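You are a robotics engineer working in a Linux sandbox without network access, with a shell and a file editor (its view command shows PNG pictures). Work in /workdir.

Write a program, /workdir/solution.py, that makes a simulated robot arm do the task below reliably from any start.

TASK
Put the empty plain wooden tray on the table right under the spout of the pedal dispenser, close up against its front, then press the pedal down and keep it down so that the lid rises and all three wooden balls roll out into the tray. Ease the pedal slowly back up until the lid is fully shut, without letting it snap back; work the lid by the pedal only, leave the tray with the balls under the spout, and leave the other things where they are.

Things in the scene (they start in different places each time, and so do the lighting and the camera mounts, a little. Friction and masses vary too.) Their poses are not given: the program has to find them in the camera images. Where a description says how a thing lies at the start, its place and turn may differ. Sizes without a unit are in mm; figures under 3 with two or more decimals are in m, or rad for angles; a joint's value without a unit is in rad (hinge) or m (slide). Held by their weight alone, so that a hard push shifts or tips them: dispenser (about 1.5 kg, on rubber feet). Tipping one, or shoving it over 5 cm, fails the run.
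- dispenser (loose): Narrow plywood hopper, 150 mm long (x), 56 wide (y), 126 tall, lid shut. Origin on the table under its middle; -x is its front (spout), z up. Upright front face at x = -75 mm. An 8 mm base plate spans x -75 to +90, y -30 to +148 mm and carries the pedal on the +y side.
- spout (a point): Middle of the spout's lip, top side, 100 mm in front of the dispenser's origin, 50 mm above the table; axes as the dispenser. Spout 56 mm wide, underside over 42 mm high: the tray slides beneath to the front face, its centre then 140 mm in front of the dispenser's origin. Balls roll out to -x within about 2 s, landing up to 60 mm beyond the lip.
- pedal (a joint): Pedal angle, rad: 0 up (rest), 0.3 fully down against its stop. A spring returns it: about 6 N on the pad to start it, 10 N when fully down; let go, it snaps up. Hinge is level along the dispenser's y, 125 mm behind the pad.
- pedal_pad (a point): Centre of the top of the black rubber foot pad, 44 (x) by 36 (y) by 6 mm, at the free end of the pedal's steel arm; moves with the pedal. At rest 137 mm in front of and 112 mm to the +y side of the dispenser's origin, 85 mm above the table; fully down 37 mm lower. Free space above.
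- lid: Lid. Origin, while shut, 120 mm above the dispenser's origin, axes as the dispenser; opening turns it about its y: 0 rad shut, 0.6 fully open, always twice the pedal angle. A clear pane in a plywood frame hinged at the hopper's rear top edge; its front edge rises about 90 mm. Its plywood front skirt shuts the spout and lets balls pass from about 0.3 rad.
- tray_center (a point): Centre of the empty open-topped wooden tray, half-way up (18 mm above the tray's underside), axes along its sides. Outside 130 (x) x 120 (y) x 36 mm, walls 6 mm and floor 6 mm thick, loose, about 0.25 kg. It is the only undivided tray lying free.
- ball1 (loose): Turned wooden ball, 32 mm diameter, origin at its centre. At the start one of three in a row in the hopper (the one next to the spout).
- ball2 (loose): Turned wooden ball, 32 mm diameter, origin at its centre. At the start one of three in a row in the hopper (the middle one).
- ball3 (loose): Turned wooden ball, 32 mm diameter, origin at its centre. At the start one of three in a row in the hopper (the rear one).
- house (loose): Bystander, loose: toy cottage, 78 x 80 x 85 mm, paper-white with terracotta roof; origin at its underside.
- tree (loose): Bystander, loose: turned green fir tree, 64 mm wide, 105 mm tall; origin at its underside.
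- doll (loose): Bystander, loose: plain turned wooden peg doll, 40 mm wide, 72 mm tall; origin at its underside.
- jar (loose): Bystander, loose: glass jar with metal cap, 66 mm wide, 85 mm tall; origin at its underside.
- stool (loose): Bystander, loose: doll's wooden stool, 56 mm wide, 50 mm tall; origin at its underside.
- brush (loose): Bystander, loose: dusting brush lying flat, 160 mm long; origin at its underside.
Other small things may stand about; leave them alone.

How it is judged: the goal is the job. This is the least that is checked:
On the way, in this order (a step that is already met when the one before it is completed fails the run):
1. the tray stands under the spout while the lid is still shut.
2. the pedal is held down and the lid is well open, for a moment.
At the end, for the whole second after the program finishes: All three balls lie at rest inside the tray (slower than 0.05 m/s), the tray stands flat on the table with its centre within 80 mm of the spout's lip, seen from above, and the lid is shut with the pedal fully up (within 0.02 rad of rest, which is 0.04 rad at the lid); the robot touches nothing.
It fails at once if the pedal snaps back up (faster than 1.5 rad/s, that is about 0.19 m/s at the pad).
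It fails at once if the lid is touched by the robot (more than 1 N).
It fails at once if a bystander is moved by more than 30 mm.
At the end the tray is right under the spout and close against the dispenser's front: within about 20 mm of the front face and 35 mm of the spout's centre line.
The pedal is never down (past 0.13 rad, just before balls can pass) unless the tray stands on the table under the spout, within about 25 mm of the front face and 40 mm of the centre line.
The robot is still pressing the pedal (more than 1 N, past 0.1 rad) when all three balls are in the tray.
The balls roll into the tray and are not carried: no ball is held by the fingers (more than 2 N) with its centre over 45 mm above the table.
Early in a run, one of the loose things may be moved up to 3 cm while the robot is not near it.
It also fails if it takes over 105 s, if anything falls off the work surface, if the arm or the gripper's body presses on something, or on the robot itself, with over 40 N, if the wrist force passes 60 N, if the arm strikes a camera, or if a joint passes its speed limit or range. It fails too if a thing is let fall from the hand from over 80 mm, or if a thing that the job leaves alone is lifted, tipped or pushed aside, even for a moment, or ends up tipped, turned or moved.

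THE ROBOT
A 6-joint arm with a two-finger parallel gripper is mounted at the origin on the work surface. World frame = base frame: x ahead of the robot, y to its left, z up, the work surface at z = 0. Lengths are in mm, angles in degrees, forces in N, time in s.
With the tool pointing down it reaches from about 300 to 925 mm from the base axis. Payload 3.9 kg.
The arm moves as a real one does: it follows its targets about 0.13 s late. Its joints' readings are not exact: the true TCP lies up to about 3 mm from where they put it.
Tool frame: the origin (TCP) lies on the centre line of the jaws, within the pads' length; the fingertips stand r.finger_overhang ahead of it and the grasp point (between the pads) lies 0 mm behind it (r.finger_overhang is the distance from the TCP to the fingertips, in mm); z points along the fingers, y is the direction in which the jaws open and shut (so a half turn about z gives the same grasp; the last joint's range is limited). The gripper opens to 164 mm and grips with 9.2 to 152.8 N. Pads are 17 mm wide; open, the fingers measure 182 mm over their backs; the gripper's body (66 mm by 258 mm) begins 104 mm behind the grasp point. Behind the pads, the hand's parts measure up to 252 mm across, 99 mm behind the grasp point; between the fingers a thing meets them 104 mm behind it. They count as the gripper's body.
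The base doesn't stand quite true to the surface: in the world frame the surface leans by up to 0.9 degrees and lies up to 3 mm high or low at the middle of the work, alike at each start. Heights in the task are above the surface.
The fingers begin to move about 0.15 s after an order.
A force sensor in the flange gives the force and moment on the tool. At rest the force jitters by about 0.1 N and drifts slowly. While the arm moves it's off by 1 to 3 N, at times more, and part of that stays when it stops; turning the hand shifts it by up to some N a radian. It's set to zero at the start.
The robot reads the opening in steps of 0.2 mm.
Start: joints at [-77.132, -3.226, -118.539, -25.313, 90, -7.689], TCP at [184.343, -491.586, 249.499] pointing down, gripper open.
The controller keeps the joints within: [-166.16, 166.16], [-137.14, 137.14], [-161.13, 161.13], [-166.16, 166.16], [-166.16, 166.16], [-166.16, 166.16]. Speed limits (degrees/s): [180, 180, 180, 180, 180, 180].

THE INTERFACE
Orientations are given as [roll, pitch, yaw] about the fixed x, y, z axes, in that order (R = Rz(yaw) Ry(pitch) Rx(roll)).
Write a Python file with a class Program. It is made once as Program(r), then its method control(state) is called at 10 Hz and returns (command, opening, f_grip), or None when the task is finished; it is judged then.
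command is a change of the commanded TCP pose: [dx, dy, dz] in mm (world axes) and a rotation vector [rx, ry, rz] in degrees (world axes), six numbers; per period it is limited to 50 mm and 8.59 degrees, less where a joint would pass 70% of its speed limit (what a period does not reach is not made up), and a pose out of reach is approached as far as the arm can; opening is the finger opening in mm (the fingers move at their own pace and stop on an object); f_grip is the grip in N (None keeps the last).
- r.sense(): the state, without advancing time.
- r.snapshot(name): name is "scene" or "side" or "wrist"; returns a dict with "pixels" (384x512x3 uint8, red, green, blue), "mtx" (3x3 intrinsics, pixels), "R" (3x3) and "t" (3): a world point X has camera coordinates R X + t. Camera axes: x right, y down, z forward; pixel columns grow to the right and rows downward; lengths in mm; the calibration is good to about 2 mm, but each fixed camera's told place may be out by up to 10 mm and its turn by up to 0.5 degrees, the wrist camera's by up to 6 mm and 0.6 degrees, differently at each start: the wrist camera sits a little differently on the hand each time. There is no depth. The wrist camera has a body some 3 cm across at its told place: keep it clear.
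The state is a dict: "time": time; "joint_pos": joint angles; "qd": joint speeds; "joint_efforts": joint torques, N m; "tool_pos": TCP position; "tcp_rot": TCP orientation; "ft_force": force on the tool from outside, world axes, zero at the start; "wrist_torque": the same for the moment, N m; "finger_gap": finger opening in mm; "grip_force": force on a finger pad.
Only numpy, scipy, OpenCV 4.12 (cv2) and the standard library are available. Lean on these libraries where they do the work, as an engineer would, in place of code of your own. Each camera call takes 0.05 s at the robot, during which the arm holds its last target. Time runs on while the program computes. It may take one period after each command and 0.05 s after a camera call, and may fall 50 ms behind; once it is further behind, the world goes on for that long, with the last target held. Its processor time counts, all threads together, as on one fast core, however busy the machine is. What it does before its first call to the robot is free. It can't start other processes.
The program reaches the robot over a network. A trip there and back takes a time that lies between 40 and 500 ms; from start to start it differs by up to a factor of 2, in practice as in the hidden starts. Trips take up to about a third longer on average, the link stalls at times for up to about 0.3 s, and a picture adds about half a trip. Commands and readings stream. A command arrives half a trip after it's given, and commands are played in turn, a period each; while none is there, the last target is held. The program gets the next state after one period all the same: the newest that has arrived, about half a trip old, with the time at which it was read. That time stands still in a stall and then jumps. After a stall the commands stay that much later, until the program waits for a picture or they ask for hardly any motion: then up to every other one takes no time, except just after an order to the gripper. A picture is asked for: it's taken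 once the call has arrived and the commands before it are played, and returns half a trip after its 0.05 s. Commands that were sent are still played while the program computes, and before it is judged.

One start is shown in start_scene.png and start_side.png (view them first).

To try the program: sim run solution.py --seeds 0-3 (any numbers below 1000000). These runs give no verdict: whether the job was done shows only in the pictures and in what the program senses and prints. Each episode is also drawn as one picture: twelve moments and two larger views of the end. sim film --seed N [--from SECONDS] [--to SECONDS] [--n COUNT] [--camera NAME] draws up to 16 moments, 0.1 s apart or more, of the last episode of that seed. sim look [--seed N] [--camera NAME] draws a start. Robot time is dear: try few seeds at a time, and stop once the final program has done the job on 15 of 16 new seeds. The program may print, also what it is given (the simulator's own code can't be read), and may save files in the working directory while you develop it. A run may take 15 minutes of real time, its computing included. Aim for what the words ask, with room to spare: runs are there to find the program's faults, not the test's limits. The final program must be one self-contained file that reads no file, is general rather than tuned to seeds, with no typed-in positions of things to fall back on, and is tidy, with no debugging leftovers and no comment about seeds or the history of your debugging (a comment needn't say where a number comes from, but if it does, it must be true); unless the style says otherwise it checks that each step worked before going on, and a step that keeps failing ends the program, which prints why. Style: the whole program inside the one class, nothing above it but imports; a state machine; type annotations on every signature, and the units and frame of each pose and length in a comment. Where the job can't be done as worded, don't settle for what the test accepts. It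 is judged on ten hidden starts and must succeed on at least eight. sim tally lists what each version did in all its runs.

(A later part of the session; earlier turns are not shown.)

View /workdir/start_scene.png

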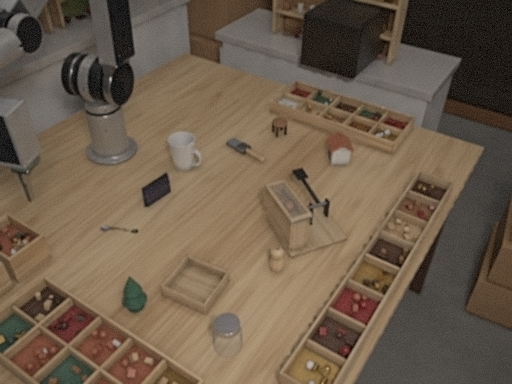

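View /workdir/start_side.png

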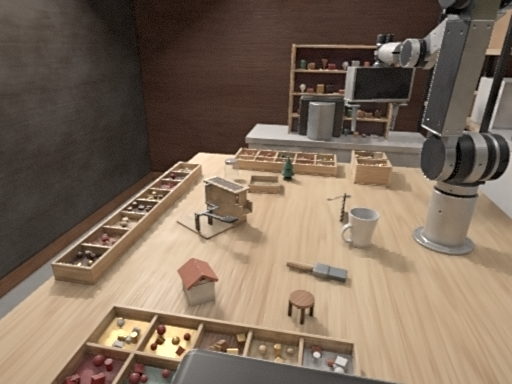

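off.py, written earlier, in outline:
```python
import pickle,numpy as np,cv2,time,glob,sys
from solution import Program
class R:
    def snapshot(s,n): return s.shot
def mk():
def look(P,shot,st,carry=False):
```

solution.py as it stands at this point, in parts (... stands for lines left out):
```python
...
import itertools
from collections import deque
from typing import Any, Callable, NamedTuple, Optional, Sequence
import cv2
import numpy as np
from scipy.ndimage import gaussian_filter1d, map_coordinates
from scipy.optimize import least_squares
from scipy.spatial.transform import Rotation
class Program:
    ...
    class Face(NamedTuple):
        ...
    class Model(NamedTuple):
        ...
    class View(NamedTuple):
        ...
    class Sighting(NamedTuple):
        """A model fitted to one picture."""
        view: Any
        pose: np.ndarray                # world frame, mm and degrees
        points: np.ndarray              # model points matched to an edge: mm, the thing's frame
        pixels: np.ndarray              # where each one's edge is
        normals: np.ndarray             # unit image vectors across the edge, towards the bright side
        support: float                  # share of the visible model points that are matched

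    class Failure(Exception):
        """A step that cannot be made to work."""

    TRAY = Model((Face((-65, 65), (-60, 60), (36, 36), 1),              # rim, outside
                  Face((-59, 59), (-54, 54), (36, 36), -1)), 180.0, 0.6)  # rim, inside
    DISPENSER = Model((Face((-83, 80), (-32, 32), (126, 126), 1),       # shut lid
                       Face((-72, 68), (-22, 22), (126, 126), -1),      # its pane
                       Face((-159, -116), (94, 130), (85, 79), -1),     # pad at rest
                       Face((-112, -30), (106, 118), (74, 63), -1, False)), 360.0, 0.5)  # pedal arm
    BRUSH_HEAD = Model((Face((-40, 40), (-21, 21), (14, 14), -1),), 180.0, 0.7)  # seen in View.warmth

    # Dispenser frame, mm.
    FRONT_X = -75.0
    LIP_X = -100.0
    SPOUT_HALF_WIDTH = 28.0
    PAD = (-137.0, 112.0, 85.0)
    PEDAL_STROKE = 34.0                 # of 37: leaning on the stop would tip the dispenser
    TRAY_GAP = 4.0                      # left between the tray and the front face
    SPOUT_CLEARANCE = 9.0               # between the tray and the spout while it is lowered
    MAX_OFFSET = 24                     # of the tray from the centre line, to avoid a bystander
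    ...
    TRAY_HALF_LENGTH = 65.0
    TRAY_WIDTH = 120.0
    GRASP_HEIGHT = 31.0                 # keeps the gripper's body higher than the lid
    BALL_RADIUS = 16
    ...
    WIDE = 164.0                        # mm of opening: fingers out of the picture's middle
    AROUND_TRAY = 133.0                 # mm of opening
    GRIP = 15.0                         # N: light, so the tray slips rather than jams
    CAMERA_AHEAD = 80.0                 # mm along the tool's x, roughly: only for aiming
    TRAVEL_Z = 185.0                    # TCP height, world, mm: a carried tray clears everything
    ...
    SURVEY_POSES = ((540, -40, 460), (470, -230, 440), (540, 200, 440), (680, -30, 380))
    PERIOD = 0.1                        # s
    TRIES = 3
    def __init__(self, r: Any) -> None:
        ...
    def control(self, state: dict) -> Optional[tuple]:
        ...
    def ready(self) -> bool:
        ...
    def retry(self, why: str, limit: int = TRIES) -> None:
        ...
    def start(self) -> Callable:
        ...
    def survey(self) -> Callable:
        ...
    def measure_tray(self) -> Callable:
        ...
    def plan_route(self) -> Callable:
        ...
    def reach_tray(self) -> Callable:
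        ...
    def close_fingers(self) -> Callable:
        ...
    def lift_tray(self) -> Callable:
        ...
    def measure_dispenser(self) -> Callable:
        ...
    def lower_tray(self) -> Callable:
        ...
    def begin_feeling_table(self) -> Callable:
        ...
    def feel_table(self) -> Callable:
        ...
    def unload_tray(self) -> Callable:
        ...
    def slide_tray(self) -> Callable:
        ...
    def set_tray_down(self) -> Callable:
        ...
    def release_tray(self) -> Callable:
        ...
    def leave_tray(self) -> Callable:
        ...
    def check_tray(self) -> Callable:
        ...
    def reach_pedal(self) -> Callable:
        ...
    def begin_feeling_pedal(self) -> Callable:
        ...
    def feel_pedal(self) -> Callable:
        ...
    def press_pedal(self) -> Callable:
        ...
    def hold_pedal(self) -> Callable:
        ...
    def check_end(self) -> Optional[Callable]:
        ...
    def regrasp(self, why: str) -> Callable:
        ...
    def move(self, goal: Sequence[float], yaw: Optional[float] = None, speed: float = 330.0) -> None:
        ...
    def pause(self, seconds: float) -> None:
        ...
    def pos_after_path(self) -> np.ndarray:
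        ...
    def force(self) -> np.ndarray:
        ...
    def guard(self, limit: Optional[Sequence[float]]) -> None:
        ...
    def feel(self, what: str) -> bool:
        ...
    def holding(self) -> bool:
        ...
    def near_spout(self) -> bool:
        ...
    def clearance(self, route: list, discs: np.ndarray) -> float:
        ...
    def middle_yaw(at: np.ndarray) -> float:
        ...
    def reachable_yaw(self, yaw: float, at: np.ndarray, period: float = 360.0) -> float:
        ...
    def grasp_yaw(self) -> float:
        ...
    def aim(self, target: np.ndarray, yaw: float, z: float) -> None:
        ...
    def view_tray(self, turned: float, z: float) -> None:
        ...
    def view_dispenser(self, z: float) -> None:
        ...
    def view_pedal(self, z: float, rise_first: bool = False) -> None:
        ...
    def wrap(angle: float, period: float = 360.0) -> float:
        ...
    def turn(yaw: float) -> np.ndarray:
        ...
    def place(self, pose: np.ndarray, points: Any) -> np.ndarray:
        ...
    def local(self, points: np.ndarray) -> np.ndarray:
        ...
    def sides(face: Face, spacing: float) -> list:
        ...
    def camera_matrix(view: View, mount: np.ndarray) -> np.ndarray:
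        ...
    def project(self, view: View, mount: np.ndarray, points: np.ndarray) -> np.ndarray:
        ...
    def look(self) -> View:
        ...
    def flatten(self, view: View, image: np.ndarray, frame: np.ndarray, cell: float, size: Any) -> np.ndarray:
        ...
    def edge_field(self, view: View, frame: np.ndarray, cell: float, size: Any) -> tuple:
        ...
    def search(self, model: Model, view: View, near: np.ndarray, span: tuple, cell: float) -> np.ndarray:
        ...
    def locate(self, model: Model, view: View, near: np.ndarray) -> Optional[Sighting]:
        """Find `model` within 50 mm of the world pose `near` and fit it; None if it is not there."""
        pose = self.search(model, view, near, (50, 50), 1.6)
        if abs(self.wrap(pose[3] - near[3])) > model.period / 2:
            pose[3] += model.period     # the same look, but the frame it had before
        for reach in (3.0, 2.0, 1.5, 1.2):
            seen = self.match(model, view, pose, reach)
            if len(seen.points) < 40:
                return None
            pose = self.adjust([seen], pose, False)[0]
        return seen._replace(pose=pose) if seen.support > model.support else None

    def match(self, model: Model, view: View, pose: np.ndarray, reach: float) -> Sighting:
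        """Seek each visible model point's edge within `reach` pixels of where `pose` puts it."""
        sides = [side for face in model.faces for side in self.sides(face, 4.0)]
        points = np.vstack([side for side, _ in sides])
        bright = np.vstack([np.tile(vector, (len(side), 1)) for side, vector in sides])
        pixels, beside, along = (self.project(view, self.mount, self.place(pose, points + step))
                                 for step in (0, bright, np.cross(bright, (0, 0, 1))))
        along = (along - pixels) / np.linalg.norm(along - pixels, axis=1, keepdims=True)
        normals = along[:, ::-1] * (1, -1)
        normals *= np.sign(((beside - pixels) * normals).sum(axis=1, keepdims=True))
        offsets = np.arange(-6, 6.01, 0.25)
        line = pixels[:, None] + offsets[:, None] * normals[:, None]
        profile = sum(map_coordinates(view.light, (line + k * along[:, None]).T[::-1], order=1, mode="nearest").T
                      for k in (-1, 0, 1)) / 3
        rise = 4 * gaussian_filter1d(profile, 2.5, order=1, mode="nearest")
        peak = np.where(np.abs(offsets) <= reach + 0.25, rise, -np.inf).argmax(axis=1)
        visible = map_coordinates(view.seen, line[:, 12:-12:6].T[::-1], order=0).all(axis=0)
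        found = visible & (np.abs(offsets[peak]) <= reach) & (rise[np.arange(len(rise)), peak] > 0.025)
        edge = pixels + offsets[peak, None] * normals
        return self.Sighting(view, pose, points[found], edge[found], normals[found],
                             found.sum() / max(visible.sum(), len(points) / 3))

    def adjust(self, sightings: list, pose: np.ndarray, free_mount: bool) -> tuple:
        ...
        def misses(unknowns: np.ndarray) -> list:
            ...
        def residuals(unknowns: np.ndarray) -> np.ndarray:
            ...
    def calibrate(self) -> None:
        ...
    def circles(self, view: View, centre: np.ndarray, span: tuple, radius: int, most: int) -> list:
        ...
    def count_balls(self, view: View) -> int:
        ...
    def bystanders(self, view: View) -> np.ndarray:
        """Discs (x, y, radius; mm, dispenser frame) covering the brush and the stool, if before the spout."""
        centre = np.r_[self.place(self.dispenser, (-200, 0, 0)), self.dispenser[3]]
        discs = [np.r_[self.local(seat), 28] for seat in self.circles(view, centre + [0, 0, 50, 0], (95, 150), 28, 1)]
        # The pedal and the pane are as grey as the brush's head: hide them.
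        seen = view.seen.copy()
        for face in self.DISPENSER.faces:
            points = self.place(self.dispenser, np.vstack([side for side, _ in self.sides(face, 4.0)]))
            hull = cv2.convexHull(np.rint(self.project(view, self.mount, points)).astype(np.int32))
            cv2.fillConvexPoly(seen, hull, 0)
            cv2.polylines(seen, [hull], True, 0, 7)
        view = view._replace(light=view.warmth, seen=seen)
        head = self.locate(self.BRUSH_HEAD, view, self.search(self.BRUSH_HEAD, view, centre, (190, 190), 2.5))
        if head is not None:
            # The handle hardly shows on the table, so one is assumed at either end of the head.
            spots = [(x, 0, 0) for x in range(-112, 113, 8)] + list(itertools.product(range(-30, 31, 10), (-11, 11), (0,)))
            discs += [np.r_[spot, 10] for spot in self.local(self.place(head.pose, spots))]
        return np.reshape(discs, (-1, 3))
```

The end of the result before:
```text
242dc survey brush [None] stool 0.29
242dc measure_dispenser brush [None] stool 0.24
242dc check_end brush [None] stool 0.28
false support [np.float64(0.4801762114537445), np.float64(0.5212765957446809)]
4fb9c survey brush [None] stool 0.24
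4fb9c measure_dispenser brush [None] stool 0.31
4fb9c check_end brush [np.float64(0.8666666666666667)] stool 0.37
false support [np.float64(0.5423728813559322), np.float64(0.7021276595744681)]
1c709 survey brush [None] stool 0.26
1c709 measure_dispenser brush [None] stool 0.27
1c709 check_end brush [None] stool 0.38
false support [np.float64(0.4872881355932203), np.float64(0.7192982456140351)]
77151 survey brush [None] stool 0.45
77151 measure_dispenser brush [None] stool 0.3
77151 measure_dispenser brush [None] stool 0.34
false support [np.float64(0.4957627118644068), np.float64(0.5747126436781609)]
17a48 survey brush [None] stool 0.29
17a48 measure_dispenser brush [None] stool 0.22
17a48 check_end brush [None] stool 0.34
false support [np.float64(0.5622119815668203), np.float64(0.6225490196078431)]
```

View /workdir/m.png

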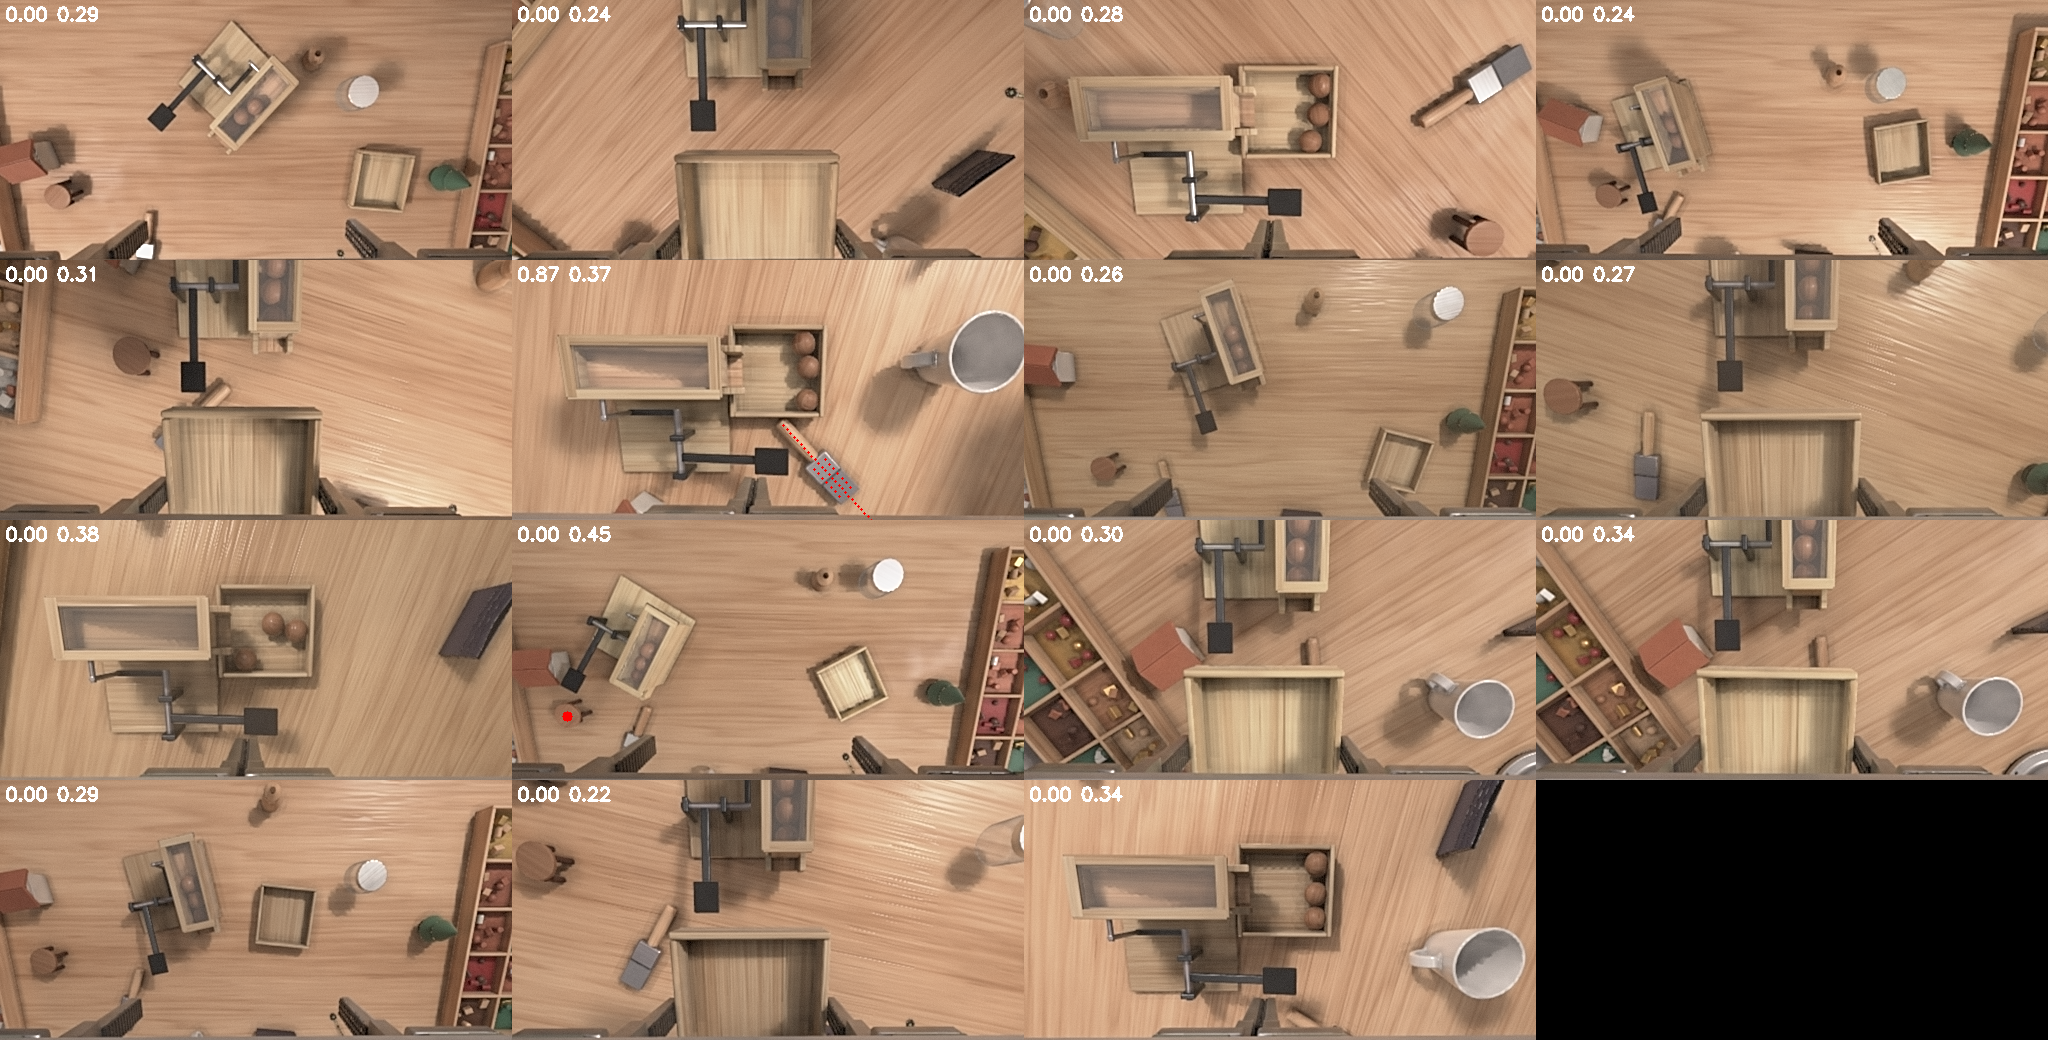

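```bash
cd /workdir; cat > bt2.py <<'E'
from off import *
P=mk();o=cv2.minMaxLoc
def per(M,s):
    r=[]
    for f in M.faces:
        m=P.match(M._replace(faces=(f,)),s.view,s.pose,1.2);r.append(m.support)
    return np.round(r,2)
for k in ('242dc','4fb9c','1c709','77151','17a48'):
    L=pickle.load(open(f'data/r_{k}.pkl','rb'));d=[f for f in L['fits'] if f[1]=='D'][-1][2];d=np.r_[d[:3],d[-1]]
    for s in L['shots']:
        if s['state'] not in ('survey','measure_dispenser','check_end'): continue
        P.mount=s['mount'];v=look(P,s['shot'],s['st'],s['carry']);sd=P.locate(P.DISPENSER,v,d)
        w=v._replace(light=v.warmth);B=P.BRUSH_HEAD
        r=P.search(B,w,np.array([370,270,0,0.]),(60,60),2.5);m=[P.match(B,w,r,x) for x in (3,1.2)]
        tops=[];cv2.minMaxLoc=lambda a:(tops.append(o(a)[1]),o(a))[1]
        for vv in (v,w):
            for rad in (27,28): P.circles(vv,np.array([480,430,50,0.]),(70,70),rad,1)
            P.circles(vv,np.r_[P.place(d,(-200,0,50)),d[3]],(95,70),28,1)
        cv2.minMaxLoc=o
        print(k,s['state'][:9],per(P.DISPENSER,sd),'brush',r,P.project(v,P.mount,r[None,:3])[0].round(),[(len(x.points),round(x.support,2)) for x in m],'stool',np.round(tops,2))
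    v=look(P,L['shots'][0]['shot'],L['shots'][0]['st']);M0=P.DISPENSER._replace(support=0)
    fs=[P.locate(M0,v,np.array([x,y,0,0.])) for x in (480,600,720) for y in range(-500,501,125) if np.hypot(x-d[0],y-d[1])>150]
    print('  false',[per(M0,z) for z in sorted([z for z in fs if z],key=lambda z:-z.support)[:4]])
E
OMP_NUM_THREADS=1 python3 bt2.py
```

```text
242dc survey [0.99 0.88 0.95 1.  ] brush [395.  222.5   0.  102. ] [149. 233.] [(0, np.float64(0.0)), (0, np.float64(0.0))] stool [0.65 0.64 0.18 0.3  0.29 0.05]
242dc measure_d [0.83 0.84 1.   1.  ] brush [310. 210.   0.   0.] [313. 278.] [(0, np.float64(0.0)), (0, np.float64(0.0))] stool [0.   0.   0.23 0.   0.   0.1 ]
242dc check_end [0.86 0.84 0.93 1.  ] brush [340.  227.5   0.  171. ] [467.  75.] [(58, np.float64(0.97)), (35, np.float64(0.58))] stool [0.49 0.46 0.28 0.29 0.27 0.21]
  false [array([0.  , 0.  , 0.58, 0.62]), array([0.86, 0.07, 0.39, 0.38]), array([0.55, 0.55, 0.24, 0.  ]), array([0.35, 0.48, 0.21, 0.65])]
4fb9c survey [0.9  0.91 1.   1.  ] brush [430.  322.5   0.  123. ] [104. 204.] [(28, np.float64(0.47)), (12, np.float64(0.2))] stool [0.64 0.61 0.18 0.16 0.16 0.07]
4fb9c measure_d [0.56 0.69 1.   1.  ] brush [430.  277.5   0.   12. ] [191. 131.] [(24, np.float64(0.67)), (11, np.float64(0.31))] stool [0.6  0.64 0.15 0.19 0.22 0.08]
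4fb9c check_end [0.58 1.   0.93 1.  ] brush [355. 280.   0. 150.] [319. 214.] [(60, np.float64(1.0)), (45, np.float64(0.75))] stool [0.1  0.1  0.37 0.02 0.02 0.2 ]
  false [array([0.27, 0.  , 0.47, 0.92]), array([0.67, 0.56, 0.29, 0.22]), array([0.65, 0.6 , 0.  , 0.  ]), array([0.52, 0.49, 0.32, 0.62])]
1c709 survey [0.83 1.   1.   0.92] brush [430. 305.   0.  60.] [111. 204.] [(7, np.float64(0.16)), (6, np.float64(0.14))] stool [0.17 0.18 0.2  0.07 0.06 0.09]
1c709 measure_d [1.   0.63 1.   0.92] brush [327.5 217.5   0.    9. ] [114. 214.] [(60, np.float64(1.0)), (57, np.float64(0.95))] stool [0.12 0.11 0.19 0.09 0.08 0.05]
1c709 check_end [0.79 1.   1.   0.95] brush [430. 210.   0. 108.] [307. 266.] [(0, np.float64(0.0)), (0, np.float64(0.0))] stool [0.   0.   0.38 0.   0.   0.15]
  false [array([0.9 , 0.46, 0.  , 0.  ]), array([0.93, 0.45, 0.  , 0.18]), array([0.03, 0.  , 0.34, 0.68]), array([0.54, 0.33, 0.55, 0.08])]
77151 survey [0.87 0.98 1.   1.  ] brush [430.  222.5   0.   69. ] [145. 204.] [(4, np.float64(0.1)), (4, np.float64(0.1))] stool [0.47 0.46 0.21 0.14 0.12 0.09]
77151 measure_d [1.   0.62 1.   0.98] brush [427.5 220.    0.   39. ] [305. 136.] [(5, np.float64(0.16)), (0, np.float64(0.0))] stool [0.38 0.31 0.16 0.16 0.18 0.08]
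77151 measure_d [1.   0.63 1.   1.  ] brush [427.5 217.5   0.   42. ] [303. 133.] [(1, np.float64(0.03)), (0, np.float64(0.0))] stool [0.33 0.32 0.14 0.18 0.2  0.07]
  false [array([0.38, 0.73, 0.  , 0.  ]), array([0.  , 0.07, 0.58, 0.55]), array([0.77, 0.34, 0.16, 0.22]), array([0.36, 0.58, 0.21, 0.  ])]
17a48 survey [0.65 1.   1.   0.85] brush [430. 270.   0.  90.] [125. 204.] [(6, np.float64(0.16)), (4, np.float64(0.11))] stool [0.52 0.58 0.2  0.11 0.12 0.08]
17a48 measure_d [0.69 0.64 1.   0.85] brush [360. 260.   0. 162.] [132. 184.] [(60, np.float64(1.0)), (39, np.float64(0.65))] stool [0.56 0.62 0.2  0.13 0.16 0.07]
17a48 check_end [0.4  0.84 1.   0.5 ] brush [350. 210.   0.   0.] [338. 240.] [(0, np.float64(0.0)), (0, np.float64(0.0))] stool [0.   0.   0.32 0.   0.   0.2 ]
  false [array([0.71, 0.5 , 0.  , 0.  ]), array([0.74, 0.48, 0.05, 0.25]), array([0.69, 0.41, 0.24, 0.32]), array([0.68, 0.21, 0.45, 0.4 ])]
```

```bash
cd /workdir; python3 - <<'E'
s=open('solution.py').read()
def rep(a,b):
    global s
    assert s.count(a)==1,a
    s=s.replace(a,b)
rep("360.0, 0.5)","360.0, 0.56)")
rep("180.0, 0.6)  # rim","180.0, 0.64)  # rim")
rep("180.0, 0.7)","180.0, 0.6)")
rep("(190, 190)","(230, 230)")
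rep("len(seen.points) < 40","len(seen.points) < 25")
rep("# share of the visible model points that are matched","# share of a face's visible points that are matched, on average")
rep('''        sides = [side for face in model.faces for side in self.sides(face, 4.0)]
        points = np.vstack([side for side, _ in sides])
        bright = np.vstack([np.tile(vector, (len(side), 1)) for side, vector in sides])
''','''        rows = [(index, point, vector) for index, face in enumerate(model.faces)
                for side, vector in self.sides(face, 4.0) for point in side]
        faces, points, bright = (np.array(column) for column in zip(*rows))
''')
rep('''        return self.Sighting(view, pose, points[found], edge[found], normals[found],
                             found.sum() / max(visible.sum(), len(points) / 3))''','''        shares = np.bincount(faces, found) / np.maximum(np.bincount(faces, visible), np.bincount(faces) / 3)
        return self.Sighting(view, pose, points[found], edge[found], normals[found], float(shares.mean()))''')
open('solution.py','w').write(s)
E
cat solution.py devtail.py > dev.py; sim run dev.py --seeds 8,19,20,34,41 | tee o.txt; python3 rep.py o.txt
```

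View /workdir/m.png

```text
seed 8: ran (72.97 s, 1.23 s of it while the program computed)
  peaks (forces smoothed over 0.04 s; joint_speed as a share of its limit): {'wrist_N': 17.62, 'joint_speed': 0.48}
  printed:
    Tray: 5.2 mm from the front face, -19.2 mm off the centre line
    Stopped: only 2 of the balls are seen in the tray
    route [(-174.0, -20, 0), (-144.0, -20, 0)]
    log 4fb9c
seed 19: ran (17.45 s, 0.85 s of it while the program computed)
  peaks (forces smoothed over 0.04 s; joint_speed as a share of its limit): {'wrist_N': 1.57, 'joint_speed': 0.44}
  printed:
    Stopped: a bystander lies where the tray has to stand, and may not be moved
    route [(-174.0, 0, 0), (-144.0, 0, 0)]
    log 77151
seed 20: ran (16.93 s, 0.7 s of it while the program computed)
  peaks (forces smoothed over 0.04 s; joint_speed as a share of its limit): {'wrist_N': 1.61, 'joint_speed': 0.46}
  printed:
    Stopped: a bystander lies where the tray has to stand, and may not be moved
    route [(-174.0, 0, 0), (-144.0, 0, 0)]
    log f9919
seed 34: ran (68.27 s, 1.43 s of it while the program computed)
  peaks (forces smoothed over 0.04 s; joint_speed as a share of its limit): {'wrist_N': 15.81, 'joint_speed': 0.47}
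  printed:
    Tray: 4.6 mm from the front face, 0.2 mm off the centre line
    Done: the balls are in the tray and the lid is shut
    route [(-148.0, -97.0, 0), (-148.0, 0, 0), (-144.0, 0, 0)]
    log 8ddc7
seed 41: ran (64.9 s, 1.4 s of it while the program computed)
  peaks (forces smoothed over 0.04 s; joint_speed as a share of its limit): {'wrist_N': 18.54, 'joint_speed': 0.47}
  printed:
    Tray: 5.5 mm from the front face, 1.4 mm off the centre line
    Done: the balls are in the tray and the lid is shut
    route [(-174.0, 0, 0), (-144.0, 0, 0)]
    log 4118b
seed 8 drawn, picture: /workdir/pics/film_18_8.png
seed 19 drawn, picture: /workdir/pics/film_18_19.png
seed 20 drawn, picture: /workdir/pics/film_18_20.png
seed 34 drawn, picture: /workdir/pics/film_18_34.png
seed 41 drawn, picture: /workdir/pics/film_18_41.png
5 run
== 4fb9c start@0 survey@0 measure_tray@4 plan_route@13 measure_tray@16 reach_tray@19 close_fingers@20 lift_tray@23 measure_dispenser@24 lower_tray@28 begin_feeling_table@30 feel_table@33 unload_tray@36 slide_tray@36 set_tray_down@37 release_tray@39 leave_tray@40 check_tray@41 reach_pedal@45 begin_feeling_pedal@46 feel_pedal@48 press_pedal@51 hold_pedal@51 check_end@66
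0D [618.3 188.1  -0.8  14.7] 0.95 | 0T [ 558.1 -290.6   -2.2    9.5] 0.88 | 1T [ 576.3 -289.5   -3.2    9.6] 0.98 | 2T [ 579.  -286.3   -3.4    9.6] 0.96 | 3T [ 576.4 -289.1   -3.2    9.7] 0.93 | 4D [618.4 186.8   1.5  14.3] 0.80 | 4B [355.6 281.3   1.  147.8] 0.92 | 5T [ 579.1 -288.9   -2.4    9.7] 0.86 | 6D [618.4 186.8   1.5  14.3] 0.80 | 7D [618.6 186.5   1.7  14.3] 0.82 | 7T [482.7 131.9  -2.5  14.3] 0.81
cal [(array([ 579.15, -289.05,   -2.27,    9.75]), array([-1.65,  1.93,  1.57, -0.08,  0.16,  0.16]), np.float64(0.2112052323421425))]
F(xy,z) {'close_fingers': (1.0, 1.5), 'begin_feeling_table': (1.0, 1.1), 'slide_tray': (4.7, 19.0), 'set_tray_down': (1.1, 0.1), 'release_tray': (0.7, -0.0), 'hold_pedal': (7.3, 9.5)}
table felt -1.7 pad felt -0.0 stroke 33.3
check_tray [0.31, 0.27, 0.22] hold_pedal [0.62, 0.51, 0.29] hold_pedal [0.61, 0.51, 0.29] hold_pedal [0.63, 0.52, 0.29] hold_pedal [0.62, 0.53, 0.29] hold_pedal [0.62, 0.52, 0.29] hold_pedal [0.62, 0.51, 0.29] hold_pedal [0.62, 0.52, 0.29] hold_pedal [0.62, 0.52, 0.29] hold_pedal [0.62, 0.51, 0.29] 
== 77151 start@0 survey@0 measure_tray@4 plan_route@12
0D [605.9 186.2   0.4 328.4] 0.96 | 0T [ 530.7 -234.9   -4.1   28. ] 1.00 | 1T [ 549.5 -226.5   -2.    28. ] 0.98 | 2T [ 552.6 -226.8   -2.5   28. ] 1.00 | 3T [ 548.8 -226.5   -2.9   28.2] 0.99 | 4D [599.7 182.1   2.2 328.4] 0.90 | 4B [365.3 284.    0.7 154.1] 0.90
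cal [(array([ 550.61, -228.51,   -1.85,   28.16]), array([-3.27,  2.96,  1.5 ,  0.39,  0.08,  0.12]), np.float64(0.1765667963095433))]
F(xy,z) {'close_fingers': (), 'begin_feeling_table': (), 'slide_tray': (), 'set_tray_down': (), 'release_tray': (), 'hold_pedal': ()}

== f9919 start@0 survey@0 measure_tray@4 plan_route@12
0D [601.9 166.9   3.7 358.1] 1.00 | 0T [ 498.5 -318.4   -5.2  151.4] 0.99 | 1T [ 500.9 -343.3   -4.   151.5] 0.96 | 2T [ 504.1 -343.6   -2.8  151.4] 0.98 | 3T [ 501.3 -343.8   -1.7  151.5] 0.97 | 4D [603.2 165.5   2.5 357.9] 0.90 | 4B [295.8 250.2   0.9 157.6] 0.95
cal [(array([ 502.82, -345.11,   -1.69,  151.51]), array([ 1.13, -1.05,  0.84, -0.42, -0.24, -0.01]), np.float64(0.2058044650537169))]
F(xy,z) {'close_fingers': (), 'begin_feeling_table': (), 'slide_tray': (), 'set_tray_down': (), 'release_tray': (), 'hold_pedal': ()}

== 8ddc7 start@0 survey@0 measure_tray@4 plan_route@13 measure_tray@16 reach_tray@20 close_fingers@21 lift_tray@24 measure_dispenser@24 lower_tray@29 begin_feeling_table@31 feel_table@34 unload_tray@37 slide_tray@37 set_tray_down@38 release_tray@43 leave_tray@44 check_tray@45 reach_pedal@49 begin_feeling_pedal@50 feel_pedal@52 press_pedal@56 hold_pedal@56 check_end@60 end@67
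0D [633.7  99.5  -2.6 354.6] 0.93 | 0T [ 491.1 -256.4   -1.7   29. ] 0.99 | 1T [ 473.1 -250.9   -6.    29.1] 0.95 | 2T [ 475.9 -245.    -4.7   29. ] 0.90 | 3T [ 472.9 -250.8   -4.9   29.1] 0.96 | 4D [636.9  98.6   1.  354.5] 0.91 | 4B [370.4 266.2  -0.2 149.1] 0.62 | 5T [ 477.1 -249.4   -3.4   29. ] 0.96 | 6D [636.8  98.6   1.1 354.6] 0.91 | 7D [636.9  98.2   2.7 354.7] 0.93 | 7T [493.  111.8  -3.7 354.7] 0.71 | 9D [637.2  98.1   2.4 354.6] 0.92
cal [(array([ 477.33, -249.37,   -3.61,   29.09]), array([-1.81,  3.91,  2.63, -0.01,  0.12,  0.08]), np.float64(0.22195010515879726))]
F(xy,z) {'close_fingers': (1.0, 0.8), 'begin_feeling_table': (0.9, 1.4), 'slide_tray': (4.9, 17.4), 'set_tray_down': (1.1, 0.6), 'release_tray': (0.5, 0.2), 'hold_pedal': (8.4, 9.8)}
table felt -1.8 pad felt 0.4 stroke 33.2
check_tray [0.32, 0.24, 0.21] hold_pedal [0.61, 0.58, 0.57] 
== 4118b start@0 survey@0 measure_tray@4 plan_route@13 measure_tray@16 reach_tray@19 close_fingers@21 lift_tray@23 measure_dispenser@24 lower_tray@29 begin_feeling_table@30 feel_table@33 unload_tray@36 slide_tray@37 set_tray_down@37 release_tray@39 leave_tray@40 check_tray@41 reach_pedal@45 begin_feeling_pedal@47 feel_pedal@48 press_pedal@52 hold_pedal@52 check_end@57 end@63
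0D [660.1 168.5   2.4   9.8] 0.99 | 0T [ 465.  -334.2   -0.5  156.1] 1.00 | 1T [ 482.1 -340.7    0.4  156.1] 0.87 | 2T [ 481.5 -339.1   -1.5  156.1] 0.93 | 3T [ 482.5 -340.5   -0.3  156.2] 0.90 | 4D [658.8 169.4   3.5   9.6] 0.90 | 4B [324.4 249.5  -0.2 168.1] 0.65 | 5T [ 482.9 -339.3   -0.8  156.2] 0.98 | 6D [658.8 169.4   3.6   9.6] 0.91 | 7D [659.5 168.9   5.1   9.6] 0.85 | 7T [515.8 145.9  -0.5   9.4] 0.86 | 9D [659.5 168.8   5.2   9.5] 0.89
cal [(array([ 482.68, -339.24,   -0.27,  156.21]), array([-0.38, -1.27, -0.02, -0.13,  0.22,  0.1 ]), np.float64(0.27671476578759047))]
F(xy,z) {'close_fingers': (0.9, 1.3), 'begin_feeling_table': (1.1, 1.4), 'slide_tray': (6.0, 18.8), 'set_tray_down': (1.0, 0.3), 'release_tray': (1.0, 0.7), 'hold_pedal': (7.9, 9.9)}
table felt 1.3 pad felt 0.4 stroke 33.5
check_tray [0.43, 0.24, 0.22] hold_pedal [0.75, 0.63, 0.62]
```

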